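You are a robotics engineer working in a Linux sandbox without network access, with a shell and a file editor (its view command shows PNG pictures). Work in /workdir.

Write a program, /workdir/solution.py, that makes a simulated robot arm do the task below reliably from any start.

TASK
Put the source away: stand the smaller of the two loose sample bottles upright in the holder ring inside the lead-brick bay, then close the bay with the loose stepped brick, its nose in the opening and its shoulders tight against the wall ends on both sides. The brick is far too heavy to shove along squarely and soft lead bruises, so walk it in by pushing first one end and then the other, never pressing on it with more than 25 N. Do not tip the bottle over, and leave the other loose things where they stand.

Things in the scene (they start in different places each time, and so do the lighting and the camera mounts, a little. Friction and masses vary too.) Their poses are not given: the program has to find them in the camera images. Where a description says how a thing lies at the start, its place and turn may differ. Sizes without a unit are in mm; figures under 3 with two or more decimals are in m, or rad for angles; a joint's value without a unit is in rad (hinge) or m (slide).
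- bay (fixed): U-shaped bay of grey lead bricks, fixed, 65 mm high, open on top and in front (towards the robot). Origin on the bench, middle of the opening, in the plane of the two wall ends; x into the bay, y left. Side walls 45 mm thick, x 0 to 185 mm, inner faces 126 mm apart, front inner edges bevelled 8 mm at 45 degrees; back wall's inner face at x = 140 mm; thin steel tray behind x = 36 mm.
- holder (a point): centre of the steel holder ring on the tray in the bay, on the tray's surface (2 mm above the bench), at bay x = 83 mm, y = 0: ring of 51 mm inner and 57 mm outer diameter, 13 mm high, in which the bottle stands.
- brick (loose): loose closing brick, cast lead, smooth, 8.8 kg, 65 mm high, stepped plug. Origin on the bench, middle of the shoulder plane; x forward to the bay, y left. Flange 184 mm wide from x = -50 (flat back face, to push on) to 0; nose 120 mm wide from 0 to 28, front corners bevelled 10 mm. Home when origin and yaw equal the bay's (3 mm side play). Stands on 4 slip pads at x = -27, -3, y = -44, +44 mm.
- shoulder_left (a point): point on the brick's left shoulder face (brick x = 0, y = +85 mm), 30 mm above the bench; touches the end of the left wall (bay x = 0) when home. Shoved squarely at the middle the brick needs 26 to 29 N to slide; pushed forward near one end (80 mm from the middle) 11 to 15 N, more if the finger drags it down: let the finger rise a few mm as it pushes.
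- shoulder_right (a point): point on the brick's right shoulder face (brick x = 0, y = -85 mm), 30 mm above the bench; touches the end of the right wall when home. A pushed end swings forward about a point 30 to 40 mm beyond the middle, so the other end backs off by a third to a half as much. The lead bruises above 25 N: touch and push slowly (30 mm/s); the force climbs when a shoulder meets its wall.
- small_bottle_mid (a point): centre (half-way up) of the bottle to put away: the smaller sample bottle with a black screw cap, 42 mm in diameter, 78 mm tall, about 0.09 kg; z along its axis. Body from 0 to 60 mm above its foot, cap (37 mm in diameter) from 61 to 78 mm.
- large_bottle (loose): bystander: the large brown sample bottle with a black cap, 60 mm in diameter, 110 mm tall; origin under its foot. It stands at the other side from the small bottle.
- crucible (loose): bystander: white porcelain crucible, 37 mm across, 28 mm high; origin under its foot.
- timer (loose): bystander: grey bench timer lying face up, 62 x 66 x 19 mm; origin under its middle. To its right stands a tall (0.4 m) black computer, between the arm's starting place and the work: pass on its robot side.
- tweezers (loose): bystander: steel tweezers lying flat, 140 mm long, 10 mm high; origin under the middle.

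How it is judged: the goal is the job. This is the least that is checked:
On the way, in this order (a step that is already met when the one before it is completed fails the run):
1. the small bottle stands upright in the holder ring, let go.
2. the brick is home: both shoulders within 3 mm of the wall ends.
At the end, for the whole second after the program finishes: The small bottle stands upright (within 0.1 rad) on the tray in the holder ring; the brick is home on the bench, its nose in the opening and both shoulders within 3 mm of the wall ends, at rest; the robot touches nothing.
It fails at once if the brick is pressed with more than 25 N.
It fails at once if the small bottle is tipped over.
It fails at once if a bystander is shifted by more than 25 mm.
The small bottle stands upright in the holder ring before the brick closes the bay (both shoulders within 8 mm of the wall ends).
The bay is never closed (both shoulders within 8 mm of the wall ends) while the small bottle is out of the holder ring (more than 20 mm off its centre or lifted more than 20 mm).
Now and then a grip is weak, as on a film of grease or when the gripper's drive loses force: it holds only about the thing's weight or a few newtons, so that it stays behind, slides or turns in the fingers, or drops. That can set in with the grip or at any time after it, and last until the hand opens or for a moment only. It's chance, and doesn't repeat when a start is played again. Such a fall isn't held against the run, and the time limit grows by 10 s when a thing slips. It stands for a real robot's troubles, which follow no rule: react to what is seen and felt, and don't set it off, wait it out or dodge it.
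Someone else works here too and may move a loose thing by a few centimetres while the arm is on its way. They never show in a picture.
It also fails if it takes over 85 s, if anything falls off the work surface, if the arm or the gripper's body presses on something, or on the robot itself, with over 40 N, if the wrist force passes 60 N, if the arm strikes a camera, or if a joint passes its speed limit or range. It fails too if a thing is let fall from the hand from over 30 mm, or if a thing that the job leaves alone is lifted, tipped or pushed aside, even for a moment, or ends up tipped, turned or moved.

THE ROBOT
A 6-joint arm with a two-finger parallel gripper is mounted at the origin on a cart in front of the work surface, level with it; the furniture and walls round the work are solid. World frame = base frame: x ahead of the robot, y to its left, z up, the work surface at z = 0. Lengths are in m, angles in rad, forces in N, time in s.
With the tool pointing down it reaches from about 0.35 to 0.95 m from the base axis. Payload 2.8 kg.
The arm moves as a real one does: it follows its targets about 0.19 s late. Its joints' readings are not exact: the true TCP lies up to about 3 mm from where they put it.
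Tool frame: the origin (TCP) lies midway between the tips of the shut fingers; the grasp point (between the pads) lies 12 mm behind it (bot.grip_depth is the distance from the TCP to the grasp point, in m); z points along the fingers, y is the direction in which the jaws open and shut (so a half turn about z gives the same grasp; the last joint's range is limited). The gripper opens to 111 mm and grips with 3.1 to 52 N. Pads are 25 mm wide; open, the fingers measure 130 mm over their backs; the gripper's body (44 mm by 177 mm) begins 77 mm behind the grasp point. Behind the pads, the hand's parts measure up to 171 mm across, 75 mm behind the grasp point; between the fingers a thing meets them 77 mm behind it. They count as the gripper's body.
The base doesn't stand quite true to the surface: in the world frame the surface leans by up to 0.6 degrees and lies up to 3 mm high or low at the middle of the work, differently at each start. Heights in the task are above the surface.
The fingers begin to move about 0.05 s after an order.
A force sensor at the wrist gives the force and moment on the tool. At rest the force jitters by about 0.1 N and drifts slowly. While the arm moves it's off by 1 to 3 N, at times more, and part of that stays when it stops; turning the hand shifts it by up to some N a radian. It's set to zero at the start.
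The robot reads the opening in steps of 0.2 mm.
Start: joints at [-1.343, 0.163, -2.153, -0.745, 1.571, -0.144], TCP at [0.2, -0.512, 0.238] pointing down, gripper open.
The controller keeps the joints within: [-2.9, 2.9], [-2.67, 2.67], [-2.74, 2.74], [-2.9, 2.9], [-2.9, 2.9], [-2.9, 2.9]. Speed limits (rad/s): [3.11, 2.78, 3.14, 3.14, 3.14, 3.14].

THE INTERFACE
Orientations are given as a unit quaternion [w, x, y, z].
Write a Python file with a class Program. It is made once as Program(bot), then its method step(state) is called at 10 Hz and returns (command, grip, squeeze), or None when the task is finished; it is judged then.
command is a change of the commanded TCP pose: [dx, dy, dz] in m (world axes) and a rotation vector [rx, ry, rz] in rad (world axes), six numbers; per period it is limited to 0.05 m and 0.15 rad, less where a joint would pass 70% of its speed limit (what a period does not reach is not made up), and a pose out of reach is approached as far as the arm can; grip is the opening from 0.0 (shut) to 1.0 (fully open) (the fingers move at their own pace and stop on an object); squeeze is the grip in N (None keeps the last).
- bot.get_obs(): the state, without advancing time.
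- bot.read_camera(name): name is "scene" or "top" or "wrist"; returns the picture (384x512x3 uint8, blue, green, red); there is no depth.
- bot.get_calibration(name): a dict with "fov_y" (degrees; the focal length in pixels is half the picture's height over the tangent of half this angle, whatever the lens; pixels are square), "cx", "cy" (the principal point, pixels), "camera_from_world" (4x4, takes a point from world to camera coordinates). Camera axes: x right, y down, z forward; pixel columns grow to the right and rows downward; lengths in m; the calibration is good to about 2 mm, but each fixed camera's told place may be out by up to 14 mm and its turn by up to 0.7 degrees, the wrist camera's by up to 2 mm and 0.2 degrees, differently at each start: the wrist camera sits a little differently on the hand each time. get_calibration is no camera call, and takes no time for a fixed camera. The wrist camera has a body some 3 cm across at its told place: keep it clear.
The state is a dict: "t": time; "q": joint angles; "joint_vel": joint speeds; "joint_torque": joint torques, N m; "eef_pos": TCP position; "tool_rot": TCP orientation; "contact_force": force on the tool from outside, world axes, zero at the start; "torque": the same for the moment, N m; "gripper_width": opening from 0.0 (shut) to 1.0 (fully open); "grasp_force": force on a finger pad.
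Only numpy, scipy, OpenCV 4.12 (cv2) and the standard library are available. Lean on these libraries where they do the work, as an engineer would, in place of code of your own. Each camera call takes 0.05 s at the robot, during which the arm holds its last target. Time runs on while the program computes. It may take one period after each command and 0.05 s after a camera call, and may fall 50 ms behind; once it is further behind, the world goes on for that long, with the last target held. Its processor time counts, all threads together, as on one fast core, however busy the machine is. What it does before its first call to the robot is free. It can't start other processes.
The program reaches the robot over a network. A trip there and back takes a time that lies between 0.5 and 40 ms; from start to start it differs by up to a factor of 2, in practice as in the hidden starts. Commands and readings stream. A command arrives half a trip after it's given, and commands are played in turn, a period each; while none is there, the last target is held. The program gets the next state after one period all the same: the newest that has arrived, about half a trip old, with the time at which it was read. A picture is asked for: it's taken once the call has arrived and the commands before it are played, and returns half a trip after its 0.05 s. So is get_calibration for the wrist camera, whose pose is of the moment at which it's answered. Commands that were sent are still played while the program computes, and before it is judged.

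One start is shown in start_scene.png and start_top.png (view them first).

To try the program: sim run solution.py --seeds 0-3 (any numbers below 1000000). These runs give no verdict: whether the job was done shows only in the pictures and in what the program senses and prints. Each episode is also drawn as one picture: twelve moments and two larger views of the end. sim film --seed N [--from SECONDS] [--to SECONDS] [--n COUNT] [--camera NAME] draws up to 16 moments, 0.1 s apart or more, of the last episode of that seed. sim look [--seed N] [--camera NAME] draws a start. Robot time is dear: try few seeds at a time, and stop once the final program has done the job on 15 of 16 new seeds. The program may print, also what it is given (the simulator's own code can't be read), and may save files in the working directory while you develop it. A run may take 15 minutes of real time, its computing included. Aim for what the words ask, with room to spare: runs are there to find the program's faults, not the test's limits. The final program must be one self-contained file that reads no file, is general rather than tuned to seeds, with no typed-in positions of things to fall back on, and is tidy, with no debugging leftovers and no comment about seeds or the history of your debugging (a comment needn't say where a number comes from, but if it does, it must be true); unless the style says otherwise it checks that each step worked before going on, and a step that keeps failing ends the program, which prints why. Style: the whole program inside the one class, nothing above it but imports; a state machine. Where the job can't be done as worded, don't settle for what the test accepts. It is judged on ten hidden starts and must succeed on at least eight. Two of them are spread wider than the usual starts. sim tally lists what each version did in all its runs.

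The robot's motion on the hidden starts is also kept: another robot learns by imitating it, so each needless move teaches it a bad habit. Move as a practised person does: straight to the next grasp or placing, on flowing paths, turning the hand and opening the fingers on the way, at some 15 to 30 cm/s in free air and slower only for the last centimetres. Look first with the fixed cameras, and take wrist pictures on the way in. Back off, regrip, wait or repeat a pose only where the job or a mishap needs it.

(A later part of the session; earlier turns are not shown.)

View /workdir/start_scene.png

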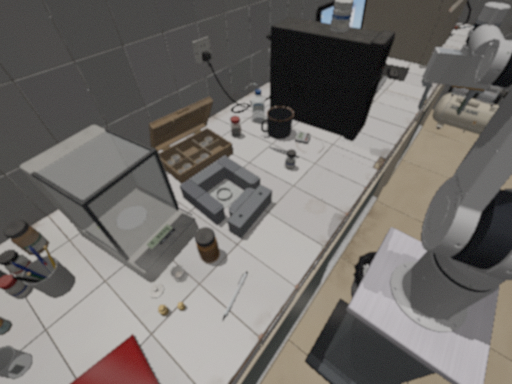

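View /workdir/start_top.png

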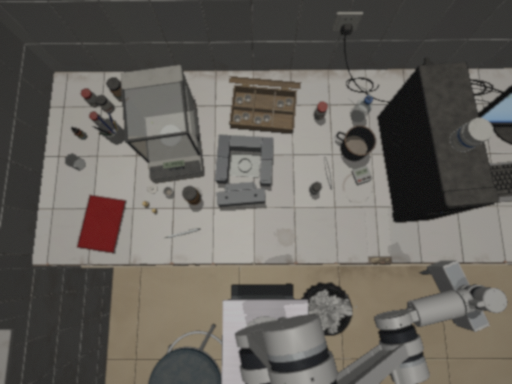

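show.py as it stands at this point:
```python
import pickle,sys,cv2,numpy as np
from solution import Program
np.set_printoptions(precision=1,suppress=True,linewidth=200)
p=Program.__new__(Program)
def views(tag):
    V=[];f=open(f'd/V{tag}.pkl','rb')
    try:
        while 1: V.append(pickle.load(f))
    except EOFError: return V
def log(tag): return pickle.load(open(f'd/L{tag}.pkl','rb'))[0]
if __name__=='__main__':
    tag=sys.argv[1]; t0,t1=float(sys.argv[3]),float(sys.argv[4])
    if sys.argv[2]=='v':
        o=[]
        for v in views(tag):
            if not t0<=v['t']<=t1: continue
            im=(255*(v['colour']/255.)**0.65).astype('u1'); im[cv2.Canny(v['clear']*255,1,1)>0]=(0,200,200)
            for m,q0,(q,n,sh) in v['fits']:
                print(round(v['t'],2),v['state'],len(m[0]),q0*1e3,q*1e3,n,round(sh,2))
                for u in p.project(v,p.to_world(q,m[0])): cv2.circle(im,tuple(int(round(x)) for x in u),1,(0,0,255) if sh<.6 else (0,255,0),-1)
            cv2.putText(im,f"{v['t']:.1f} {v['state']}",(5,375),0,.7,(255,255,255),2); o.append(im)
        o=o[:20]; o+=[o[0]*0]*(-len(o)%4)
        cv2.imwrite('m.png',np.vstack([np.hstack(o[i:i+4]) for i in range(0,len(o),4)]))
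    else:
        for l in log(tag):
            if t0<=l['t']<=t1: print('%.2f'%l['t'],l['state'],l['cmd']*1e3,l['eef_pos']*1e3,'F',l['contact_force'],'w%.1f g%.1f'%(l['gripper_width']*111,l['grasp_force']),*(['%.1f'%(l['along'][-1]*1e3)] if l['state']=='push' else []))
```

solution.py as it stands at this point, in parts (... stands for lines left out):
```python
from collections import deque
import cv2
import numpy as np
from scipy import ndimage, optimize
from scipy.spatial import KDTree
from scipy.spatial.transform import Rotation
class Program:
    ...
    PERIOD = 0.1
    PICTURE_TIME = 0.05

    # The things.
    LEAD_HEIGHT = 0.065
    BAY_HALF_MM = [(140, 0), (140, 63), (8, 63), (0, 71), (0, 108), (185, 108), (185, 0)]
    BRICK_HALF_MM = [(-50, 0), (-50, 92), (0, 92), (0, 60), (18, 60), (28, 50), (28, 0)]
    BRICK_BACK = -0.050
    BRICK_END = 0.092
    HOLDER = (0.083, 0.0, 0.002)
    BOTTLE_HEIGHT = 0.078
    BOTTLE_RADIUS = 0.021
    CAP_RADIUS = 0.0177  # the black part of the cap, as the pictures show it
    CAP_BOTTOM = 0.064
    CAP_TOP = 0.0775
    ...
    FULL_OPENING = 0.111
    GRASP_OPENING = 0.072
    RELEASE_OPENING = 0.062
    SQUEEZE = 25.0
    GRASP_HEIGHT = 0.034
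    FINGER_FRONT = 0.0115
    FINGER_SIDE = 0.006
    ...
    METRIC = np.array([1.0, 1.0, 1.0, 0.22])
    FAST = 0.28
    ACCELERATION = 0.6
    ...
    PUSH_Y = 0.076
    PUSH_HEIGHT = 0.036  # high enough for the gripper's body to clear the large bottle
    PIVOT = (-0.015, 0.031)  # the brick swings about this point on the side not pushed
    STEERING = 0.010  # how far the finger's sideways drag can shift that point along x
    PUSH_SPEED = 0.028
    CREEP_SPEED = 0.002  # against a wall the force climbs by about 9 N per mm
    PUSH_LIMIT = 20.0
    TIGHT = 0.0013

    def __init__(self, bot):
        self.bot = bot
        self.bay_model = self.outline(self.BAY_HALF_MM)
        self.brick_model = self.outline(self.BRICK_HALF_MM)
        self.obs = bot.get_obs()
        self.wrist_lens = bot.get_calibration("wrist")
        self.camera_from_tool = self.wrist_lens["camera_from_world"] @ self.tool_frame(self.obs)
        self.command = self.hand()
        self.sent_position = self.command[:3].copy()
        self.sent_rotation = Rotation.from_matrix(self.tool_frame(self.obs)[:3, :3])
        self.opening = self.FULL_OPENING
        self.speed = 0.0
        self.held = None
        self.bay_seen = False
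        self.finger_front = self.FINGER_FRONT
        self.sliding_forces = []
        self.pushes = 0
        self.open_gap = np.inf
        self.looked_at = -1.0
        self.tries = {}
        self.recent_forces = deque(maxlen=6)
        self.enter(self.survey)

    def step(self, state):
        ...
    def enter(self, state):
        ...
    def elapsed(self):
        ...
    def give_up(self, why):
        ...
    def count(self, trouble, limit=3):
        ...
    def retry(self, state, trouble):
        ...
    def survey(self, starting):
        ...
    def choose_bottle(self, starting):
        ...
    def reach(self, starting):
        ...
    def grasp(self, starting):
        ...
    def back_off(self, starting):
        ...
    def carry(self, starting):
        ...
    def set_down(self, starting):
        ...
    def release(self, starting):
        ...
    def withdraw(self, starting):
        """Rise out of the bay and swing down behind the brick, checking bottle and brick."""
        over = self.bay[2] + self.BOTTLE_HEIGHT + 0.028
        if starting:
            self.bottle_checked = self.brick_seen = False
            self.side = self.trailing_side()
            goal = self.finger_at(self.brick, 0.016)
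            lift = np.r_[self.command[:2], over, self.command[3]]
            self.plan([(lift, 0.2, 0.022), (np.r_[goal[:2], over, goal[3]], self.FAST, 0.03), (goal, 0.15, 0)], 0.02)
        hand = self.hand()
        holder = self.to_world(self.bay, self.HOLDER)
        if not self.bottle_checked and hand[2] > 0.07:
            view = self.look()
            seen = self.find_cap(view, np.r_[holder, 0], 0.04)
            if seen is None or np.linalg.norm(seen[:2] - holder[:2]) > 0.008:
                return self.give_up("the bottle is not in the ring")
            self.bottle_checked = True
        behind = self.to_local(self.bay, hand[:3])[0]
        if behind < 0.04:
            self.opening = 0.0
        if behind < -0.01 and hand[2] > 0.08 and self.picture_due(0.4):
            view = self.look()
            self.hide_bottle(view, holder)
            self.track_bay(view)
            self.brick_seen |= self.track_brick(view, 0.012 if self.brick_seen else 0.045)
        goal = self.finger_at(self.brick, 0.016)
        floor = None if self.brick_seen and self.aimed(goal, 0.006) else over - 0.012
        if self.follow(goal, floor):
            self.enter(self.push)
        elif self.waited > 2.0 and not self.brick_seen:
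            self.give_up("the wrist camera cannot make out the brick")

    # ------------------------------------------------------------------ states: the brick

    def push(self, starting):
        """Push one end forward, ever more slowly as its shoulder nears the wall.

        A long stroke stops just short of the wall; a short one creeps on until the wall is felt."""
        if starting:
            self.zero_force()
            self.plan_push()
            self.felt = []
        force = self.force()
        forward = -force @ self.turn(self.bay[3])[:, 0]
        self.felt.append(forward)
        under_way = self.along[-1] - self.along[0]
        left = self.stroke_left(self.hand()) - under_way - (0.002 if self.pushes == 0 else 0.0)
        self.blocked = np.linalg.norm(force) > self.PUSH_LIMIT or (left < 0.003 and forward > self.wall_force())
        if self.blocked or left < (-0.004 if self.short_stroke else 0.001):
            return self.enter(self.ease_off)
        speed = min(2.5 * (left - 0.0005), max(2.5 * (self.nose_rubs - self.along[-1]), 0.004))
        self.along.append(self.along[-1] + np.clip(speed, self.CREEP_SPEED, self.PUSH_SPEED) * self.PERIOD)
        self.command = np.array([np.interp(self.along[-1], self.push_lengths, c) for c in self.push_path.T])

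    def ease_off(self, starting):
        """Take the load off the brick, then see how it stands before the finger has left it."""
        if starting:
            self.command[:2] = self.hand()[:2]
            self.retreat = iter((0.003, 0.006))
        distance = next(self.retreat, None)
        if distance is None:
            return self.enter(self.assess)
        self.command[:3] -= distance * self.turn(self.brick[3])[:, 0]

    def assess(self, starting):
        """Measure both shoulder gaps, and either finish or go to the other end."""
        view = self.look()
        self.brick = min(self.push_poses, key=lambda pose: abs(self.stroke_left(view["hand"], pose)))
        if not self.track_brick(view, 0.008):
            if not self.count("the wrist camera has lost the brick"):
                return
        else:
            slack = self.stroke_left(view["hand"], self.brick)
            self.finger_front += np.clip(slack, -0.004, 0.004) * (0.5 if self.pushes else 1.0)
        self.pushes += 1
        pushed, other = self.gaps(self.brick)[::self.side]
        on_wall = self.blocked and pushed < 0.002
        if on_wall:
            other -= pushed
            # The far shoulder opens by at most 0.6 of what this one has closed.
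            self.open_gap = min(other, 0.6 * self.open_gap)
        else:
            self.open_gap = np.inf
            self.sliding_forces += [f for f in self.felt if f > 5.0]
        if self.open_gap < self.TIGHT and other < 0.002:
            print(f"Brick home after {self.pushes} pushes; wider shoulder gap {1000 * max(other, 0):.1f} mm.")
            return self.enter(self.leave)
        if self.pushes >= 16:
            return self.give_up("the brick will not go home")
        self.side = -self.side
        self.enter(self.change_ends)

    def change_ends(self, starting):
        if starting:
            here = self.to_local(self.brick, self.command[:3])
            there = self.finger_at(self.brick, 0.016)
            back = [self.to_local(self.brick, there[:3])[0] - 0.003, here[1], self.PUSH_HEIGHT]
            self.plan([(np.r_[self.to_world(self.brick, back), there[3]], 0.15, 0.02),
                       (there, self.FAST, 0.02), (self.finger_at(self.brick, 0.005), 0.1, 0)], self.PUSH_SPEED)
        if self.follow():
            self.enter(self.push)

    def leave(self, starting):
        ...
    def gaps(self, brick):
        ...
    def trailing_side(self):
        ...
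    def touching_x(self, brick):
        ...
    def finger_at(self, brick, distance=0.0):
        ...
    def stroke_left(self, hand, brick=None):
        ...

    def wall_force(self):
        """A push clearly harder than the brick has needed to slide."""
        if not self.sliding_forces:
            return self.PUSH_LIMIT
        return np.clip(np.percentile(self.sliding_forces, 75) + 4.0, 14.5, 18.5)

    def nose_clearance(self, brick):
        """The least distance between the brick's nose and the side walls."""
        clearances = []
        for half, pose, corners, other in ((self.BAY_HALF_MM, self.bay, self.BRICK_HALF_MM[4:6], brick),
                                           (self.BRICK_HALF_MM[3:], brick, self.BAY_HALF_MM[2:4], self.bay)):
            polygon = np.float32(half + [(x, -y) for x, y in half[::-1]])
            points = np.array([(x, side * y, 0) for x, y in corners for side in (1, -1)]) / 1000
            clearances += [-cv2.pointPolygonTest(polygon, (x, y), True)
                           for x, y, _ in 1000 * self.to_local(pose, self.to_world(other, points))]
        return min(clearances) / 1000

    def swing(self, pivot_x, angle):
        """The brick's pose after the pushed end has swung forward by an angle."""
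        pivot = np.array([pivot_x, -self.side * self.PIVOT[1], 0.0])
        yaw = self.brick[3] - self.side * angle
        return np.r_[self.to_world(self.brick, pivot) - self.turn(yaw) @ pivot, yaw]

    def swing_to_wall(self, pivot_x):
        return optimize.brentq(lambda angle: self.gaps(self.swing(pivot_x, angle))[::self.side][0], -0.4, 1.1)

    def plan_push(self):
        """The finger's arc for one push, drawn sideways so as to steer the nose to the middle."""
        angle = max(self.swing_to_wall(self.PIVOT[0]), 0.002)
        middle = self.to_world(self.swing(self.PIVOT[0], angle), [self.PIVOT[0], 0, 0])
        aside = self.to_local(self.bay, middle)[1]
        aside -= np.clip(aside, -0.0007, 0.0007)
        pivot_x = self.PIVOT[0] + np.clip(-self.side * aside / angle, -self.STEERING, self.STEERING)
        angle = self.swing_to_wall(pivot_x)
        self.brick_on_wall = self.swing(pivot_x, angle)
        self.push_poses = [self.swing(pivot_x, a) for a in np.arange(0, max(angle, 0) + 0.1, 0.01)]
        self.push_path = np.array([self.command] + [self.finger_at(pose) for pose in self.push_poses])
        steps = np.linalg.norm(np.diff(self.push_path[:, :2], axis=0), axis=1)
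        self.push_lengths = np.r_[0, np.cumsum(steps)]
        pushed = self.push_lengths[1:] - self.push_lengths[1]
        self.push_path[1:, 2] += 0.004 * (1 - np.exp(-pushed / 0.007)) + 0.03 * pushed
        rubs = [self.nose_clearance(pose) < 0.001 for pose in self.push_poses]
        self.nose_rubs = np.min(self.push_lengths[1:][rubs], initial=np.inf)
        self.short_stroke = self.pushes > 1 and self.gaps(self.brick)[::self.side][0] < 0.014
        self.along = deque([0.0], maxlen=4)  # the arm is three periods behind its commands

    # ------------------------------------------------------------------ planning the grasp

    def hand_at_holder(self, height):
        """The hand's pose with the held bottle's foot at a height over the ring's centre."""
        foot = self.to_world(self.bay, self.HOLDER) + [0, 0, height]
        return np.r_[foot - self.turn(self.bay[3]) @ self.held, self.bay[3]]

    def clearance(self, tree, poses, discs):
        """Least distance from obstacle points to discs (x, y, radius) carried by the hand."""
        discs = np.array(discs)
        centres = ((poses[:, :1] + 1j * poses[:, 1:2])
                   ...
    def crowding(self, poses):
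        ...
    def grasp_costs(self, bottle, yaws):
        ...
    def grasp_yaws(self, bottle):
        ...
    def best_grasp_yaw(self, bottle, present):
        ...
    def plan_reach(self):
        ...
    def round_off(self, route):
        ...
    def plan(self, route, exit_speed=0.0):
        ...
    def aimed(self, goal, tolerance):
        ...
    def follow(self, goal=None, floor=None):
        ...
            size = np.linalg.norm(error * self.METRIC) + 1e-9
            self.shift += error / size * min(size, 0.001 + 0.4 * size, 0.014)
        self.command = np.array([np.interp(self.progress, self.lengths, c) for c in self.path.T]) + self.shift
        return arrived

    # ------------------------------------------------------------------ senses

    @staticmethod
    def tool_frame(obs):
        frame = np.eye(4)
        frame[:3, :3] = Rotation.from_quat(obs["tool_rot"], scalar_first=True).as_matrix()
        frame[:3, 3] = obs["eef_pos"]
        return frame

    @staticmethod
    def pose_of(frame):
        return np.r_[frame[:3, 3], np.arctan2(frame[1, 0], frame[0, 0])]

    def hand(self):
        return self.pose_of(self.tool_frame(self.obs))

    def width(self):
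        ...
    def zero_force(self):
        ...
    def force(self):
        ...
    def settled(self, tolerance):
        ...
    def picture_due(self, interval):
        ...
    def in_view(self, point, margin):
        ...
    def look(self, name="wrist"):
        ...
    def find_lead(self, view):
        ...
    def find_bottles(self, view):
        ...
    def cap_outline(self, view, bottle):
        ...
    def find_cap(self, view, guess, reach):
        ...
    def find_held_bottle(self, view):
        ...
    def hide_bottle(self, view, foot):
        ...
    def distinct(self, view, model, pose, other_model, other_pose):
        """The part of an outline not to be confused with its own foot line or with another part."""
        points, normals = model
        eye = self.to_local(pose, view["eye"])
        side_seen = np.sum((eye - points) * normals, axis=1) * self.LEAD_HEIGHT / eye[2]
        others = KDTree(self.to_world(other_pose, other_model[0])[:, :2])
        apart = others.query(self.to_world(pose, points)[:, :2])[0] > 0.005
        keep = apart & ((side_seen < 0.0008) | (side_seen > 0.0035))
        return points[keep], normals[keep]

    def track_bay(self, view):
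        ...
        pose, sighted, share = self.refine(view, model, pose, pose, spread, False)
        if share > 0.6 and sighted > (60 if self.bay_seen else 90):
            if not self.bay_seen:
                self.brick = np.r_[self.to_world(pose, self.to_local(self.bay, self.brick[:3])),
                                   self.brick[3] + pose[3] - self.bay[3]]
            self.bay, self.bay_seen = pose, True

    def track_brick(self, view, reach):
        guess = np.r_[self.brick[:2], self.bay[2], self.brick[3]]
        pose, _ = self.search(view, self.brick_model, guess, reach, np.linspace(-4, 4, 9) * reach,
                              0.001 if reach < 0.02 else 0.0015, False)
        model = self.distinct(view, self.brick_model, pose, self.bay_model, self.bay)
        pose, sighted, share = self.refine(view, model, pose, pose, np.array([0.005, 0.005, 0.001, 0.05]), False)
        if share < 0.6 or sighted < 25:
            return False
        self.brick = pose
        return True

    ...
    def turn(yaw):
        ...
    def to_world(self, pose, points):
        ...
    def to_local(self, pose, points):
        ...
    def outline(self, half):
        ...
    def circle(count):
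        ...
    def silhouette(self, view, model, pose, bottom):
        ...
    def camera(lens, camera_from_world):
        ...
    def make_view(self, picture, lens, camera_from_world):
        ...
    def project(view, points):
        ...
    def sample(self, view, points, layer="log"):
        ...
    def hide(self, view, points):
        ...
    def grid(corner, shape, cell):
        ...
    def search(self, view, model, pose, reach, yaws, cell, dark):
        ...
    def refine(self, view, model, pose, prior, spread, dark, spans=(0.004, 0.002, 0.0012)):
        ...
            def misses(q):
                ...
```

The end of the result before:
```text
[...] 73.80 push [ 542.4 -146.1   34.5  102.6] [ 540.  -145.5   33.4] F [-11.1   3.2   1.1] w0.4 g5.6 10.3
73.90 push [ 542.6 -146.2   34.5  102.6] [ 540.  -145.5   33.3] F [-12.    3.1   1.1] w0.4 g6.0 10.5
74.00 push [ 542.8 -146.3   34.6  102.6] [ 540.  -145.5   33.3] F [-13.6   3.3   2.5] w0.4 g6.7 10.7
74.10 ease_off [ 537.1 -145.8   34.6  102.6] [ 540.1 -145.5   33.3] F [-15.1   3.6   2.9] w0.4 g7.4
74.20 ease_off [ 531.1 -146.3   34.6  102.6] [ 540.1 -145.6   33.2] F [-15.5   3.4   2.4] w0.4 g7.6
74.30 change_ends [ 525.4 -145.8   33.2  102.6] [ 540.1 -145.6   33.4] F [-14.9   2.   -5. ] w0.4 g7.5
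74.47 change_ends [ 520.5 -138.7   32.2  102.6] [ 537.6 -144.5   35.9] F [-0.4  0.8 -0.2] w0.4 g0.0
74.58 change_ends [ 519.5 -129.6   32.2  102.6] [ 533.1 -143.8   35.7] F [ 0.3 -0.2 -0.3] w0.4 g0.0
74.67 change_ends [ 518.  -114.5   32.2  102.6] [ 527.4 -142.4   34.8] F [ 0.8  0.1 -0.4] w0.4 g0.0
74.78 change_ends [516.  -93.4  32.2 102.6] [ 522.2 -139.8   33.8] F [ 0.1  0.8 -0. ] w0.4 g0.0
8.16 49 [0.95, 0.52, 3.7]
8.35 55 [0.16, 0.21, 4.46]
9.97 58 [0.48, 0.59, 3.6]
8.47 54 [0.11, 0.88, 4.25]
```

```bash
cd /workdir; cat > t5.py <<'E'
from show import *
bm=p.outline(p.BAY_HALF_MM); km=p.outline(p.BRICK_HALF_MM)
def full(v): 
    w=p.make_view(v['colour'],{'fov_y':2*np.degrees(np.arctan(192/v['f'])),'cx':v['centre'][0],'cy':v['centre'][1]},v['pose']); w['clear']=v['clear'];return w
bay=np.array([.5942,-.0637,-.0038,.1049])
for v in views('1'):
    if v['state']=='carry': continue
    w=full(v); q=v['fits'][-1][2][0]
    if len(v['fits'][-1][0][0])==48: print(p.refine(w,bm,bay,bay,np.array([.005,.005,.003,.05]),False)[0]*1e3); continue
    m=p.distinct(w,bm,bay,km,q)
    r=p.refine(w,m,bay,bay,np.array([.005,.005,.001,.1]),False)
    H=[]
    for s in (1,-1):
        g=p.grid([-.033,s*.055-.008,.065],(64,64),.00025); a=p.sample(w,p.to_world(q,g)); 
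        if p.sample(w,p.to_world(q,g),'clear').all():
            k=a<a.min()+0.45*(np.median(a)-a.min()); H.append((g[k].mean(0)[:2]*1e3,round(np.sqrt(k.sum()/np.pi)*.25,1)))
    print(round(v['t'],1),r[0]*1e3,r[1],round(r[2],2),q*1e3,H)
E
python3 t5.py
```

```text
[595.4 -62.2  -3.8 101.1]
[593.9 -64.8  -3.7 109.4]
[594.  -64.7  -3.5 108.7]
[593.6 -63.6  -4.6 104. ]
10.8 [591.7 -64.5  -3.8 102.4] 65 1.0 [558.9 -68.9  -3.6  69.4] [(array([-26.6,  56.4]), np.float64(3.3))]
11.2 [593.6 -63.4  -3.9 106.1] 19 1.0 [560.8 -67.9  -3.1  69.8] [(array([-25.5,  56.4]), np.float64(3.1)), (array([-25.4, -54.5]), np.float64(3.3))]
14.6 [592.5 -63.   -3.5 106.1] 29 0.97 [567.8 -63.1  -3.2 323.5] [(array([-25.7, -54. ]), np.float64(3.2))]
18.9 [592.8 -63.3  -3.5 105.5] 27 0.96 [577.7 -61.   -3.  -41. ] [(array([-26.3,  49.6]), np.float64(3.4))]
28.2 [592.8 -63.3  -3.9 100.5] 31 0.94 [583.6 -63.3  -3.4 172.6] [(array([-26.1, -54. ]), np.float64(3.2))]
34.3 [592.4 -63.3  -3.5 101.1] 30 0.93 [585.8 -63.8  -2.8  62. ] [(array([-26. ,  54.1]), np.float64(3.4))]
40.5 [592.4 -63.2  -3.5 109.2] 27 1.0 [588.7 -62.9  -3.1 156.6] [(array([-25.9, -53.9]), np.float64(3.2))]
47.6 [593.1 -63.3  -3.6 106.7] 24 1.0 [590.6 -63.1  -3.2  60.5] [(array([-26.8,  53.8]), np.float64(3.4))]
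54.0 [593.1 -63.2  -3.6 102.9] 26 0.92 [592.1 -62.8  -3.9 130.6] [(array([-26.8, -53.8]), np.float64(3.3))]
60.1 [592.1 -63.1  -3.5  98.6] 24 1.0 [592.5 -62.7  -3.1  83.4] [(array([-26.6,  53.9]), np.float64(3.3))]
65.5 [593.4 -63.2  -3.7  99. ] 27 1.0 [593.3 -62.7  -3.9 119. ] [(array([-26.7, -53.8]), np.float64(3.3))]
69.5 [592.5 -63.3  -3.5 101.7] 24 1.0 [593.  -62.7  -3.2  90.7] [(array([-26.5,  54. ]), np.float64(3.4))]
74.4 [593.5 -63.2  -3.7  99.1] 27 1.0 [593.6 -62.7  -3.8 117.6] [(array([-26.9, -53.9]), np.float64(3.2))]
78.3 [592.3 -63.2  -3.5  99.8] 23 1.0 [593.2 -62.7  -3.3  91.3] [(array([-26.5,  54. ]), np.float64(3.4))]
83.1 [593.5 -63.1  -3.7  98.3] 27 0.96 [594.  -62.7  -3.6 117. ] [(array([-27.2, -53.9]), np.float64(3.3))]
```

```bash
cd /workdir; cat > ed.py <<'E'
s=open('solution.py').read()
def rep(a,b):
    global s
    assert s.count(a)>=1,a
    s=s.replace(a,b)
def block(a,b,new):
    global s
    i=s.index(a); j=s.index(b,i); s=s[:i]+new+s[j:]
def save(): open('solution.py','w').write(s); open('dev.py','w').write(s+open('dbg.txt').read())
E
python3 - <<'E'
from ed import *
block("    PUSH_Y = ","    def __init__",'''    PUSH_Y = 0.075
    PUSH_HEIGHT = 0.036  # high enough for the gripper's body to clear the large bottle
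    PIVOT = (-0.015, 0.031)  # the brick swings about this point on the side not pushed
    STEERING = 0.008  # how far the finger's sideways drag can shift that point along x
    PUSH_SPEED = 0.028
    CREEP_SPEED = 0.0022  # against a wall the force climbs by about 9 N per mm
    PUSH_LIMIT = 20.0
    LAST_STROKE = 0.0022  # a stroke this short opens the other shoulder by little over 1 mm

''')
rep("    BRICK_BACK =","    BRICK_HOLE = (-0.0255, 0.0545, 0.0033)  # x, y and radius of the two dark holes in its top\n    BRICK_BACK =")
rep("        self.brick_model = self.outline(self.BRICK_HALF_MM)\n","        self.brick_model = self.outline(self.BRICK_HALF_MM)\n        self.brick_top = self.with_holes(self.brick_model)\n")
rep("        self.open_gap = np.inf\n        self.looked_at","        self.on_wall = False\n        self.looked_at")
rep('''    @staticmethod
    def circle(''','''    def with_holes(self, model):
        x, y, radius = self.BRICK_HOLE
        ring = self.circle(20)
        holes = [ring * radius + [x, side * y, self.LEAD_HEIGHT] for side in (1, -1)]
        return np.vstack([model[0], *holes]), np.vstack([model[1], ring, ring])

    @staticmethod
    def circle(''')
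rep("self.search(view, self.brick_model, guess","self.search(view, self.brick_top, guess")
rep("self.distinct(view, self.brick_model, pose,","self.distinct(view, self.brick_top, pose,")
rep("[0] > 0.005\n","[0] > 0.004\n")
rep('''            self.bottle_checked = True
''','''            self.bottle_checked = True
            self.hide_bottle(view, holder)
            self.track_bay(view)
''')
rep('''            self.hide_bottle(view, holder)
            self.track_bay(view)
            self.brick_seen''','''            self.brick_seen''')
rep('''    def track_brick(''','''    def track_wall(self, view):
        """Correct the bay's position, not its yaw, from a close picture of one wall end."""
        model = self.distinct(view, self.bay_model, self.bay, self.brick_model, self.brick)
        spread = np.array([0.0015, 0.002, 0.0005, 1e-4])
        pose, sighted, share = self.refine(view, model, self.bay, self.bay, spread, False, (0.003, 0.0015))
        if share > 0.7 and sighted > 15:
            self.bay = pose

    def track_brick(''')
block("    def push(self","    def ease_off",'''    def push(self, starting):
        """Push one end forward, slowing as its shoulder nears the wall.

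        A long stroke stops just short of the wall; a short one creeps on until the wall is felt."""
        if starting:
            self.zero_force()
            self.plan_push()
            self.felt = []
        force = self.force()
        forward = -force @ self.turn(self.bay[3])[:, 0]
        hand_left = self.stroke_left(self.hand())
        self.felt.append((hand_left, forward))
        self.commanded_left.append(self.stroke_left(self.command))
        # The arm is three periods behind its commands, and gives way under the load.
        give = hand_left - self.commanded_left[0] if forward > 5.0 and len(self.felt) > 3 else 0.0
        left = self.commanded_left[-1] + np.clip(give, 0.0013, 0.0035)
        self.blocked = np.linalg.norm(force) > self.PUSH_LIMIT or (left < 0.003 and forward > self.wall_force())
        if self.blocked or left < (-0.004 if self.short_stroke else self.margin):
            return self.enter(self.ease_off)
        speed = min(self.braking_speed(left - self.margin), max(self.braking_speed(self.nose_meets - self.along), 0.003))
        self.along += np.clip(speed, self.CREEP_SPEED, self.PUSH_SPEED) * self.PERIOD
        self.command = np.array([np.interp(self.along, self.push_lengths, c) for c in self.push_path.T])

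''')
block("    def assess(self","    def change_ends",'''    def assess(self, starting):
        """See where the brick has got to, and either finish or go to the other end."""
        view = self.look()
        self.brick = min(self.push_poses, key=lambda pose: abs(self.stroke_left(view["hand"], pose)))
        if self.track_brick(view, 0.008):
            self.track_wall(view)
            slack = self.stroke_left(view["hand"], self.brick)
            self.finger_front += np.clip(slack, -0.004, 0.004) * (0.5 if self.pushes else 1.0)
        elif not self.count("the wrist camera has lost the brick"):
            return
        self.pushes += 1
        pushed, other = self.gaps(self.brick)[::self.side]
        left, forward = np.array(self.felt).T
        untouched = left[:np.argmax(forward > 5.0) + 1]
        stroke = np.mean(untouched[-2:]) - left[-1]
        other_was_on_wall, self.on_wall = self.on_wall, self.blocked and pushed < 0.002
        if self.on_wall:
            self.bay[:3] -= 0.6 * pushed * self.turn(self.bay[3])[:, 0]
            if other_was_on_wall and stroke < self.LAST_STROKE and other - pushed < 0.005:
                print(f"Brick home after {self.pushes} pushes, the last of {1000 * stroke:.1f} mm.")
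                return self.enter(self.leave)
        if not self.blocked:
            self.sliding_forces += list(forward[forward > 5.0])
        if self.pushes >= 14:
            return self.give_up("the brick will not go home")
        self.side = -self.side
        self.enter(self.change_ends)

''')
block("    def nose_clearance","    def swing(",'''    def braking_speed(self, distance):
        change = 0.05 * self.PERIOD
        return np.sqrt(change ** 2 / 4 + 2 * 0.05 * max(distance, 0.0)) - change / 2

    def nose_clearance(self, brick):
        """The least distance between the nose and the wall on the pushed side."""
        clearances = []
        for half, pose, corners, other in ((self.BAY_HALF_MM, self.bay, self.BRICK_HALF_MM[4:6], brick),
                                           (self.BRICK_HALF_MM[3:], brick, self.BAY_HALF_MM[2:4], self.bay)):
            polygon = np.float32(half + [(x, -y) for x, y in half[::-1]])
            points = np.array([(x, self.side * y, 0) for x, y in corners]) / 1000
            clearances += [-cv2.pointPolygonTest(polygon, (x, y), True)
                           for x, y, _ in 1000 * self.to_local(pose, self.to_world(other, points))]
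        return min(clearances) / 1000

''')
block("    def plan_push(","    # ------------------------------------------------------------------ planning the grasp",'''    def plan_push(self):
        """The finger's arc for one push: rising, and drawn sideways to steer the nose to the middle."""
        angle = max(self.swing_to_wall(self.PIVOT[0]), 0.002)
        middle = self.to_world(self.swing(self.PIVOT[0], angle), [self.PIVOT[0], 0, 0])
        aside = self.to_local(self.bay, middle)[1]
        aside -= np.clip(aside, -0.0007, 0.0007)
        steer = np.clip(-aside / (max(angle, 0.2) * self.STEERING), -1, 1)
        pivot_x = self.PIVOT[0] + self.side * steer * self.STEERING
        angle = self.swing_to_wall(pivot_x)
        self.brick_on_wall = self.swing(pivot_x, angle)
        self.push_poses = [self.swing(pivot_x, a) for a in np.arange(0, max(angle, 0) + 0.1, 0.01)]
        arc = np.array([self.finger_at(pose) for pose in self.push_poses])
        pushed = np.r_[0, np.cumsum(np.linalg.norm(np.diff(arc[:, :2], axis=0), axis=1))]
        onset = 1 - np.exp(-pushed / 0.007)
        arc[:, 2] += (0.004 * onset + 0.03 * pushed) * (1 - 0.4 * abs(steer))
        arc[:, :3] += 0.004 * steer * onset[:, None] * [self.turn(pose[3])[:, 1] for pose in self.push_poses]
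        self.push_path = np.vstack([self.command, arc])
        self.push_lengths = np.r_[0, np.cumsum(np.linalg.norm(np.diff(self.push_path[:, :2], axis=0), axis=1))]
        meets = [self.nose_clearance(pose) < 0.001 for pose in self.push_poses]
        self.nose_meets = np.min(self.push_lengths[1:][meets], initial=np.inf)
        self.short_stroke = self.pushes > 1 and self.gaps(self.brick)[::self.side][0] < 0.016
        self.margin = (0.003, 0.0018, 0.0013)[min(self.pushes, 2)]
        self.along = 0.0
        self.commanded_left = deque(maxlen=3)

''')
rep("(self.finger_at(self.brick, 0.005), 0.1, 0)], self.PUSH_SPEED)","(self.finger_at(self.brick, 0.006), 0.1, 0)], self.PUSH_SPEED)")
save()
E
sed -i "s/l\['along'\]\[-1\]/l['along']/" show.py; sim run dev.py --seeds 1,2,4,5
```

```text
seed 1: ran (41.58 s, 0.29 s of it while the program computed)
  peaks (forces smoothed over 0.04 s; joint_speed as a share of its limit): {'wrist_N': 18.66, 'joint_speed': 0.21}
  printed:
    tag 2900
    Brick home after 8 pushes, the last of 1.8 mm.
    (0.08, reach) (4.86, grasp) (5.26, carry) (8.11, set_down) (9.11, release) (9.41, withdraw, [1.0, -0.7, 2.2]) (11.55, push, [30.1, 36.4], -0.2) (13.82, change_ends, [45.3, 2.8], -0.5, F12.4, , n15.1) (17.3, change_ends, [2.6, 25.9], 1.5, F10.7, , n8.0) (20.18, change_ends, [15.0, 2.0], -0.1, F13.8, , n2.5) (24.25, change_ends, [-0.4, 11.1], 1.0, F18.3, B, n2.0) (28.23, change_ends, [5.2, -0.1], 0.0, F16.0, B, n2.1) (32.1, change_ends, [-0.2, 3.1], 0.9, F16.4, B, n3.3) (35.88, change_ends, [1.2, -0.1], 0.3, F17.4, B, n2.4) (39.86, leave, [-0.2, 0.4], 1.1, F17.3, B, n2.0) (40.26, None)
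seed 2: ran (43.81 s, 0.23 s of it while the program computed)
  peaks (forces smoothed over 0.04 s; joint_speed as a share of its limit): {'wrist_N': 18.96, 'joint_speed': 0.25}; upsets: ['small_bottle was moved 19 mm at 2.0 s']
  printed:
    tag 2900
    Brick home after 8 pushes, the last of 1.6 mm.
    (0.09, reach) (3.41, grasp) (3.81, carry) (6.81, set_down) (7.51, release) (7.81, withdraw, [-0.2, 0.5, 5.3]) (10.04, push, [15.8, 44.8], 5.1) (12.93, change_ends, [38.5, 4.5], 3.2, F12.2, , n9.8) (16.11, change_ends, [1.9, 19.7], 2.4, F14.1, , n6.2) (18.88, change_ends, [11.4, 3.1], 1.0, F9.9, , n0.6) (26.26, change_ends, [-0.1, 9.1], 1.8, F18.8, B, n3.2) (30.54, change_ends, [5.3, 0.1], 0.8, F19.0, B, n1.3) (33.83, change_ends, [-0.0, 2.4], 1.2, F16.0, B, n3.7) (38.51, change_ends, [1.2, -0.0], 0.1, F16.8, B, n2.7) (42.08, leave, [-0.1, -0.1], 1.0, F16.5, B, n2.0) (42.48, None)
seed 4: ran (43.84 s, 0.27 s of it while the program computed)
  peaks (forces smoothed over 0.04 s; joint_speed as a share of its limit): {'wrist_N': 17.93, 'joint_speed': 0.32}
  printed:
    tag 2900
    Brick home after 8 pushes, the last of 1.5 mm.
    (0.08, reach) (6.3, grasp) (6.7, carry) (11.07, set_down) (11.97, release) (12.27, withdraw, [0.7, -0.4, 3.1]) (14.5, push, [22.4, 43.8], -0.6) (17.08, change_ends, [41.6, 0.9], -1.0, F15.3, , n13.2) (20.46, change_ends, [1.0, 20.4], 1.4, F13.8, , n5.5) (23.13, change_ends, [10.6, 2.4], -0.2, F11.5, , n1.7) (26.71, change_ends, [-0.2, 7.9], 0.9, F17.1, B, n2.5) (30.78, change_ends, [4.8, -0.3], -0.3, F17.8, B, n2.4) (34.37, change_ends, [-0.1, 1.8], 0.7, F17.7, B, n3.3) (38.44, change_ends, [1.0, -0.1], -0.2, F17.3, B, n3.0) (42.12, leave, [-0.1, -0.2], 0.6, F16.8, B, n2.4) (42.52, None)
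seed 5: ran (41.53 s, 0.21 s of it while the program computed)
  peaks (forces smoothed over 0.04 s; joint_speed as a share of its limit): {'wrist_N': 18.22, 'joint_speed': 0.27}
  printed:
    tag 2900
    Brick home after 8 pushes, the last of 1.8 mm.
    (0.09, reach) (3.87, grasp) (4.27, carry) (7.23, set_down) (8.33, release) (8.63, withdraw, [1.2, -0.6, 1.2]) (10.77, push, [20.3, 50.2], -0.3) (13.65, change_ends, [44.7, 0.6], -0.7, F12.6, , n14.4) (17.13, change_ends, [3.3, 22.7], 1.4, F13.2, , n6.9) (20.02, change_ends, [13.0, 2.6], 0.2, F11.0, , n1.6) (24.2, change_ends, [-0.2, 10.7], 1.3, F18.3, B, n2.5) (28.58, change_ends, [5.4, -0.2], 0.5, F18.0, B, n1.5) (32.36, change_ends, [-0.1, 2.8], 0.8, F17.2, B, n3.3) (36.43, change_ends, [0.6, -0.1], 0.7, F18.4, B, n2.1) (39.81, leave, [-0.1, 0.4], 1.0, F16.7, B, n2.1) (40.21, None)
seed 1 drawn, picture: /workdir/pics/film_30_1.png
seed 2 drawn, picture: /workdir/pics/film_30_2.png
seed 4 drawn, picture: /workdir/pics/film_30_4.png
seed 5 drawn, picture: /workdir/pics/film_30_5.png
4 run
```

```bash
cd /workdir; sed -i "s/s.tag=.*/s.tag='%d'%(abs(bot.get_calibration('top')['camera_from_world'][0,3])*1e7%1e4)/" dbg.txt; python3 -c "
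import pickle;print(pickle.load(open('d/L2900.pkl','rb'))[1][:3])"; python3 show.py 2900 l 23 38.6 | cut -c1-120 | grep -v change_ends
```

```bash
cd /workdir; sim film --seed 4 --from 0.5 --to 12.5 --n 16 --camera top
```

```text
[(0.09, 'reach'), (3.41, 'grasp'), (3.81, 'carry')]
23.08 push [ 534.3   78.1   36.6 -104.9] [530.4  77.2  33.2] F [-10.6  -1.2   4. ] w0.4 g5.2 14.2
23.18 push [ 534.6   78.2   36.6 -104.9] [530.6  77.3  33.1] F [-10.7  -1.4   4.6] w0.4 g5.3 14.5
23.28 push [ 534.9   78.3   36.7 -104.9] [530.9  77.4  33.1] F [-11.4  -1.3   4.7] w0.4 g5.4 14.8
23.38 push [ 535.2   78.4   36.7 -104.9] [531.1  77.4  33.2] F [-11.2  -1.2   4.4] w0.4 g5.5 15.1
23.48 push [ 535.5   78.4   36.8 -104.9] [531.3  77.5  33.2] F [-11.5  -1.5   4.4] w0.4 g5.5 15.4
23.58 push [ 535.8   78.5   36.8 -104.9] [531.6  77.6  33.1] F [-11.5  -1.9   4.4] w0.4 g5.6 15.7
23.68 push [ 536.1   78.6   36.9 -104.9] [531.8  77.6  33.2] F [-11.5  -1.5   4.2] w0.4 g5.6 16.0
23.78 push [ 536.4   78.7   36.9 -104.9] [532.1  77.7  33.2] F [-11.7  -1.7   4.1] w0.4 g5.6 16.3
23.88 push [ 536.6   78.7   36.9 -104.9] [532.3  77.8  33.2] F [-11.4  -1.7   3.7] w0.4 g5.5 16.6
23.98 push [ 536.9   78.8   37.  -104.9] [532.6  77.8  33.2] F [-11.8  -1.8   3.2] w0.4 g5.5 16.9
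24.08 push [ 537.2   78.9   37.  -104.9] [532.8  77.9  33.2] F [-11.3  -1.5   3. ] w0.4 g5.5 17.2
24.18 push [ 537.5   78.9   37.1 -104.9] [533.1  78.   33.2] F [-10.9  -1.4   2.6] w0.4 g5.4 17.5
24.28 push [ 537.8   79.    37.1 -104.9] [533.3  78.1  33.2] F [-11.1  -1.8   2. ] w0.4 g5.3 17.8
24.38 push [ 538.1   79.1   37.1 -104.9] [533.5  78.1  33.2] F [-11.   -1.7   1.7] w0.4 g5.3 18.1
24.48 push [ 538.4   79.2   37.2 -104.9] [533.8  78.2  33.3] F [-10.9  -1.7   1.5] w0.4 g5.2 18.4
24.58 push [ 538.7   79.2   37.2 -104.9] [534.1  78.3  33.2] F [-10.6  -1.9   0.8] w0.4 g5.2 18.7
24.68 push [ 538.9   79.3   37.2 -104.9] [534.4  78.4  33.3] F [-10.6  -1.7   0.1] w0.4 g5.1 19.0
24.78 push [ 539.1   79.3   37.3 -104.9] [534.6  78.4  33.3] F [-10.4  -1.8  -0.1] w0.4 g5.1 19.2
24.88 push [ 539.3   79.4   37.3 -104.9] [534.8  78.5  33.3] F [-10.4  -1.5  -0.5] w0.4 g5.0 19.4
24.98 push [ 539.5   79.4   37.3 -104.9] [535.   78.5  33.3] F [-10.3  -1.9  -0.9] w0.4 g5.0 19.6
25.08 push [ 539.8   79.5   37.3 -104.9] [535.2  78.6  33.3] F [-10.1  -1.9  -1.5] w0.4 g4.9 19.8
25.18 push [ 540.    79.5   37.4 -104.9] [535.4  78.6  33.3] F [-9.9 -1.6 -1.8] w0.4 g4.9 20.1
25.28 push [ 540.2   79.6   37.4 -104.9] [535.6  78.7  33.4] F [-10.1  -1.8  -2.1] w0.4 g4.8 20.3
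25.38 push [ 540.4   79.6   37.4 -104.9] [535.8  78.8  33.4] F [-10.   -1.9  -2.6] w0.4 g4.8 20.5
25.48 push [ 540.6   79.7   37.4 -104.9] [536.   78.8  33.4] F [-10.2  -1.7  -2.9] w0.4 g4.7 20.7
25.58 push [ 540.8   79.7   37.4 -104.9] [536.2  78.8  33.4] F [-9.9 -1.6 -2.9] w0.4 g4.7 20.9
25.68 push [ 541.    79.8   37.5 -104.9] [536.3  78.9  33.4] F [-11.3  -1.8  -2.3] w0.4 g5.4 21.2
25.78 push [ 541.3   79.8   37.5 -104.9] [536.3  79.   33.3] F [-13.   -1.8  -0.7] w0.4 g6.3 21.4
25.88 push [ 541.5   79.9   37.5 -104.9] [536.4  79.   33.3] F [-14.9  -2.5   0.9] w0.4 g7.3 21.6
25.98 ease_off [ 533.4   79.2   37.5 -104.9] [536.4  79.   33.2] F [-17.2  -2.9   2.7] w0.4 g8.3
26.08 ease_off [ 527.4   79.5   37.5 -104.9] [536.4  79.   33.2] F [-18.5  -2.8   4.4] w0.4 g8.9
27.36 push [ 509.8  -67.5   33.6 -104.9] [499.2 -56.3  33.7] F [-0.4  0.7 -0.9] w0.4 g0.0 2.8
27.46 push [ 512.6  -67.9   33.6 -104.9] [500.6 -62.9  34.1] F [-0.8 -0.6 -0.9] w0.4 g0.0 5.6
27.56 push [ 514.5  -69.6   34.4 -104.9] [505.2 -65.8  34.4] F [-0.3 -0.8 -0.4] w0.4 g0.0 8.2
27.66 push [ 516.1  -71.2   35.  -104.9] [509.2 -67.1  34.7] F [-0.4 -0.5  0. ] w0.4 g0.0 10.5
27.76 push [ 517.5  -72.4   35.4 -104.9] [512.  -68.   34.8] F [-0.1  0.7  0.1] w0.4 g0.0 12.4
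27.86 push [ 518.7  -73.4   35.7 -104.9] [513.1 -69.1  34.2] F [-9.2  3.5  3.2] w0.4 g4.6 13.9
27.96 push [ 519.9  -74.3   35.9 -104.9] [513.6 -70.1  33.5] F [-8.6  4.6  2.3] w0.4 g4.6 15.4
28.06 push [ 520.8  -75.    36.  -104.9] [514.9 -71.2  33.5] F [-8.1  4.3  1.1] w0.4 g4.2 16.5
28.16 push [ 521.4  -75.4   36.1 -104.9] [516.  -72.1  33.4] F [-8.3  4.4  0.5] w0.4 g4.2 17.3
28.26 push [ 521.8  -75.7   36.2 -104.9] [517.  -72.9  33.4] F [-7.6  4.6  0.6] w0.4 g4.1 17.8
28.36 push [ 522.   -75.9   36.2 -104.9] [517.8 -73.6  33.4] F [-8.   4.8  0.4] w0.4 g4.2 18.0
28.46 push [ 522.2  -76.    36.2 -104.9] [518.4 -74.   33.4] F [-8.   5.1  0.5] w0.4 g4.4 18.2
28.56 push [ 522.4  -76.1   36.3 -104.9] [518.7 -74.3  33.4] F [-8.5  4.9  0.8] w0.4 g4.6 18.5
28.66 push [ 522.6  -76.2   36.3 -104.9] [518.9 -74.4  33.4] F [-8.3  4.8  0.6] w0.4 g4.6 18.7
28.76 push [ 522.8  -76.3   36.3 -104.9] [519.1 -74.6  33.4] F [-8.5  5.2  0.4] w0.4 g4.5 18.9
28.86 push [ 523.   -76.5   36.3 -104.9] [519.3 -74.7  33.4] F [-8.3  5.1  0.4] w0.4 g4.5 19.1
28.96 push [ 523.1  -76.6   36.3 -104.9] [519.5 -74.8  33.4] F [-8.5  4.7  0.3] w0.4 g4.4 19.3
29.06 push [ 523.3  -76.7   36.4 -104.9] [519.6 -74.9  33.4] F [-8.6  4.8 -0. ] w0.4 g4.5 19.6
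29.16 push [ 523.5  -76.8   36.4 -104.9] [519.8 -75.1  33.4] F [-8.2  4.9 -0.2] w0.4 g4.5 19.8
29.26 push [ 523.7  -76.9   36.4 -104.9] [520.  -75.2  33.4] F [-8.7  4.7 -0. ] w0.4 g4.5 20.0
29.36 push [ 523.9  -77.1   36.4 -104.9] [520.1 -75.3  33.4] F [-8.6  4.7 -0.5] w0.4 g4.5 20.2
29.46 push [ 524.1  -77.2   36.4 -104.9] [520.3 -75.4  33.4] F [-8.5  4.7 -0.6] w0.4 g4.4 20.4
29.56 push [ 524.3  -77.3   36.5 -104.9] [520.5 -75.6  33.5] F [-8.7  4.6 -0.2] w0.4 g4.5 20.7
29.66 push [ 524.4  -77.4   36.5 -104.9] [520.7 -75.7  33.5] F [-8.8  4.5 -0.8] w0.4 g4.5 20.9
29.76 push [ 524.6  -77.5   36.5 -104.9] [520.8 -75.8  33.5] F [-9.   4.4 -1.1] w0.4 g4.4 21.1
29.86 push [ 524.8  -77.6   36.5 -104.9] [521.  -75.9  33.5] F [-9.   4.1 -1.4] w0.4 g4.5 21.3
29.96 push [ 525.   -77.8   36.5 -104.9] [521.1 -76.   33.4] F [-10.1   4.4  -0.6] w0.4 g4.9 21.5
30.06 push [ 525.2  -77.9   36.5 -104.9] [521.1 -76.1  33.4] F [-11.7   5.2   1.1] w0.4 g5.9 21.8
30.16 push [ 525.4  -78.    36.6 -104.9] [521.2 -76.1  33.4] F [-13.9   5.9   3.5] w0.4 g6.9 22.0
30.26 ease_off [ 518.2  -75.7   36.6 -104.9] [521.1 -76.1  33.3] F [-15.6   6.1   4.8] w0.4 g7.9
30.36 ease_off [ 512.2  -74.8   36.6 -104.9] [521.2 -76.2  33.3] F [-16.9   6.2   6.2] w0.4 g8.5
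31.64 push [ 529.3   76.3   33.7 -104.9] [515.3  65.2  35.8] F [ 0.3 -0.3  1. ] w0.4 g0.0 2.8
31.74 push [ 531.8   76.1   33.7 -104.9] [520.1  72.5  35.2] F [ 1.  -0.6  0.2] w0.4 g0.0 5.4
31.84 push [ 533.8   76.4   34.5 -104.9] [525.1  74.8  34.7] F [-0.   0.  -0.5] w0.4 g0.0 7.4
31.94 push [ 535.4   76.8   35.2 -104.9] [528.7  75.1  34.5] F [-0.3 -0.  -0.3] w0.4 g0.0 9.0
32.04 push [ 536.4   77.1   35.6 -104.9] [531.3  75.3  34.5] F [-0.4  0.1  0.2] w0.4 g0.0 10.1
32.14 push [ 537.3   77.4   35.9 -104.9] [531.9  75.6  33.8] F [-10.7  -0.6   4.6] w0.4 g5.3 11.0
32.24 push [ 538.2   77.7   36.1 -104.9] [532.6  76.   33.5] F [-10.8  -1.1   4.4] w0.4 g5.2 11.9
32.34 push [ 538.6   77.8   36.2 -104.9] [533.7  76.3  33.5] F [-10.   -0.7   4.3] w0.4 g5.1 12.4
32.44 push [ 538.8   77.8   36.3 -104.9] [534.5  76.6  33.5] F [-10.5  -1.2   3.6] w0.4 g5.0 12.6
32.54 push [ 539.    77.9   36.4 -104.9] [535.2  76.8  33.5] F [-11.   -1.6   3.9] w0.4 g5.1 12.8
32.64 push [ 539.3   78.    36.4 -104.9] [535.6  76.8  33.5] F [-11.3  -1.7   3.8] w0.4 g5.3 13.0
32.74 push [ 539.5   78.    36.4 -104.9] [535.8  77.   33.5] F [-11.7  -1.9   4.4] w0.4 g5.4 13.3
32.84 push [ 539.7   78.1   36.5 -104.9] [536.   77.   33.5] F [-11.8  -1.5   4.5] w0.4 g5.5 13.5
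32.94 push [ 539.9   78.1   36.5 -104.9] [536.2  77.1  33.5] F [-11.6  -2.2   4.3] w0.4 g5.5 13.7
33.04 push [ 540.1   78.2   36.6 -104.9] [536.3  77.1  33.5] F [-11.7  -1.8   4.5] w0.4 g5.6 13.9
33.14 push [ 540.3   78.3   36.6 -104.9] [536.5  77.2  33.5] F [-11.5  -2.2   4. ] w0.4 g5.6 14.1
33.24 push [ 540.5   78.3   36.7 -104.9] [536.7  77.2  33.5] F [-11.6  -2.1   4. ] w0.4 g5.5 14.4
33.34 push [ 540.7   78.4   36.7 -104.9] [536.9  77.3  33.5] F [-11.7  -2.    3.8] w0.4 g5.5 14.6
33.44 push [ 540.9   78.4   36.8 -104.9] [537.   77.3  33.5] F [-13.2  -1.7   5.3] w0.4 g6.4 14.8
33.54 ease_off [ 534.1   77.6   36.8 -104.9] [537.1  77.3  33.4] F [-14.5  -1.6   5.6] w0.4 g6.9
33.64 ease_off [ 528.1   78.    36.8 -104.9] [537.   77.4  33.3] F [-14.7  -1.6   5.8] w0.4 g7.1
34.92 push [ 515.4  -70.6   33.6 -104.9] [503.9 -59.2  33.3] F [-0.4 -0.3 -0.1] w0.4 g0.0 2.6
35.02 push [ 517.5  -70.9   33.6 -104.9] [505.8 -66.1  33.7] F [-1.  -0.1 -0.8] w0.4 g0.0 4.7
35.12 push [ 519.   -71.2   33.8 -104.9] [510.8 -69.1  34.2] F [ 0.   0.  -1.4] w0.4 g0.0 6.3
35.23 push [ 519.9  -71.9   34.3 -104.9] [514.5 -70.2  34.6] F [ 0.6 -0.   0.2] w0.4 g0.0 7.4
35.33 push [ 520.5  -72.3   34.6 -104.9] [517.  -70.9  34.8] F [ 0.   0.1 -0.1] w0.4 g0.0 8.1
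35.42 push [ 520.7  -72.5   34.7 -104.9] [518.6 -71.4  34.9] F [-0.5  0.1 -0.1] w0.4 g0.0 8.4
35.52 push [ 520.9  -72.7   34.8 -104.9] [519.2 -71.6  34.5] F [-4.7  1.2  1.9] w0.4 g2.1 8.7
35.62 push [ 521.1  -72.8   34.8 -104.9] [519.2 -72.   34.2] F [-6.2  2.7  1.8] w0.4 g3.2 8.9
35.73 push [ 521.2  -72.9   34.9 -104.9] [519.2 -72.3  33.9] F [-7.1  2.8  2.2] w0.4 g3.7 9.1
35.83 push [ 521.4  -73.    35.  -104.9] [519.2 -72.4  33.9] F [-8.   2.8  3.4] w0.4 g4.3 9.3
35.92 push [ 521.6  -73.2   35.1 -104.9] [519.2 -72.5  33.8] F [-8.9  2.9  3.6] w0.4 g4.7 9.5
36.02 push [ 521.8  -73.3   35.1 -104.9] [519.3 -72.6  33.6] F [-9.5  3.4  4.4] w0.4 g5.1 9.8
36.12 push [ 522.   -73.4   35.2 -104.9] [519.3 -72.7  33.6] F [-10.4   3.4   4.2] w0.4 g5.4 10.0
36.23 push [ 522.1  -73.6   35.3 -104.9] [519.4 -72.8  33.5] F [-9.4  3.3  2.8] w0.4 g4.8 10.2
36.33 push [ 522.3  -73.7   35.3 -104.9] [519.5 -72.8  33.6] F [-8.1  4.2 -0.7] w0.4 g4.1 10.4
36.42 push [ 522.5  -73.8   35.4 -104.9] [519.6 -72.9  33.7] F [-8.4  4.2 -1.6] w0.4 g4.3 10.6
36.52 push [ 522.7  -73.9   35.5 -104.9] [519.7 -72.9  33.7] F [-8.1  4.1 -1.8] w0.4 g4.1 10.9
36.62 push [ 522.9  -74.1   35.5 -104.9] [519.9 -73.1  33.8] F [-8.1  3.7 -2. ] w0.4 g4.1 11.1
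36.73 push [ 523.   -74.2   35.6 -104.9] [520.  -73.2  33.8] F [-8.2  3.6 -2.1] w0.4 g4.1 11.3
36.83 push [ 523.2  -74.3   35.6 -104.9] [520.2 -73.3  33.8] F [-8.2  3.9 -2.2] w0.4 g4.1 11.5
36.92 push [ 523.4  -74.4   35.7 -104.9] [520.3 -73.4  33.8] F [-8.1  3.6 -2.3] w0.4 g4.2 11.7
37.02 push [ 523.6  -74.6   35.7 -104.9] [520.4 -73.5  33.8] F [-8.1  3.8 -2.3] w0.4 g4.2 12.0
37.12 push [ 523.8  -74.7   35.8 -104.9] [520.6 -73.6  33.8] F [-8.1  3.7 -2.3] w0.4 g4.3 12.2
37.23 push [ 524.   -74.8   35.9 -104.9] [520.7 -73.8  33.9] F [-8.3  3.7 -2.6] w0.4 g4.4 12.4
37.33 push [ 524.1  -74.9   35.9 -104.9] [520.9 -73.9  33.9] F [-8.4  4.  -2.5] w0.4 g4.4 12.6
37.42 push [ 524.3  -75.    35.9 -104.9] [521. -74.  34.] F [-8.6  4.2 -2.7] w0.4 g4.4 12.8
37.52 push [ 524.5  -75.2   36.  -104.9] [521.2 -74.1  33.9] F [-8.5  3.9 -2.5] w0.4 g4.5 13.1
37.62 push [ 524.7  -75.3   36.  -104.9] [521.3 -74.2  34. ] F [-8.5  3.5 -2.5] w0.4 g4.5 13.3
37.73 push [ 524.9  -75.4   36.1 -104.9] [521.5 -74.4  34. ] F [-9.1  3.8 -3.2] w0.4 g4.5 13.5
37.83 push [ 525.1  -75.5   36.1 -104.9] [521.7 -74.4  34. ] F [-8.6  4.1 -2.9] w0.4 g4.7 13.7
37.92 push [ 525.3  -75.6   36.2 -104.9] [521.7 -74.5  34. ] F [-10.6   4.2  -1.3] w0.4 g5.5 13.9
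38.02 push [ 525.4  -75.7   36.2 -104.9] [521.7 -74.5  33.9] F [-12.1   4.8  -0.1] w0.4 g6.3 14.2
38.12 push [ 525.6  -75.8   36.3 -104.9] [521.7 -74.5  34. ] F [-13.7   5.5   0.8] w0.4 g7.1 14.4
38.23 ease_off [ 518.7  -74.2   36.3 -104.9] [521.7 -74.5  33.9] F [-15.3   6.1   2.3] w0.4 g7.9
38.33 ease_off [ 512.8  -73.5   36.3 -104.9] [521.7 -74.6  33.9] F [-15.7   6.6   1.9] w0.4 g8.2
```

```text
picture: /workdir/pics/part_0_4.png
```

View /workdir/pics/part_0_4.png

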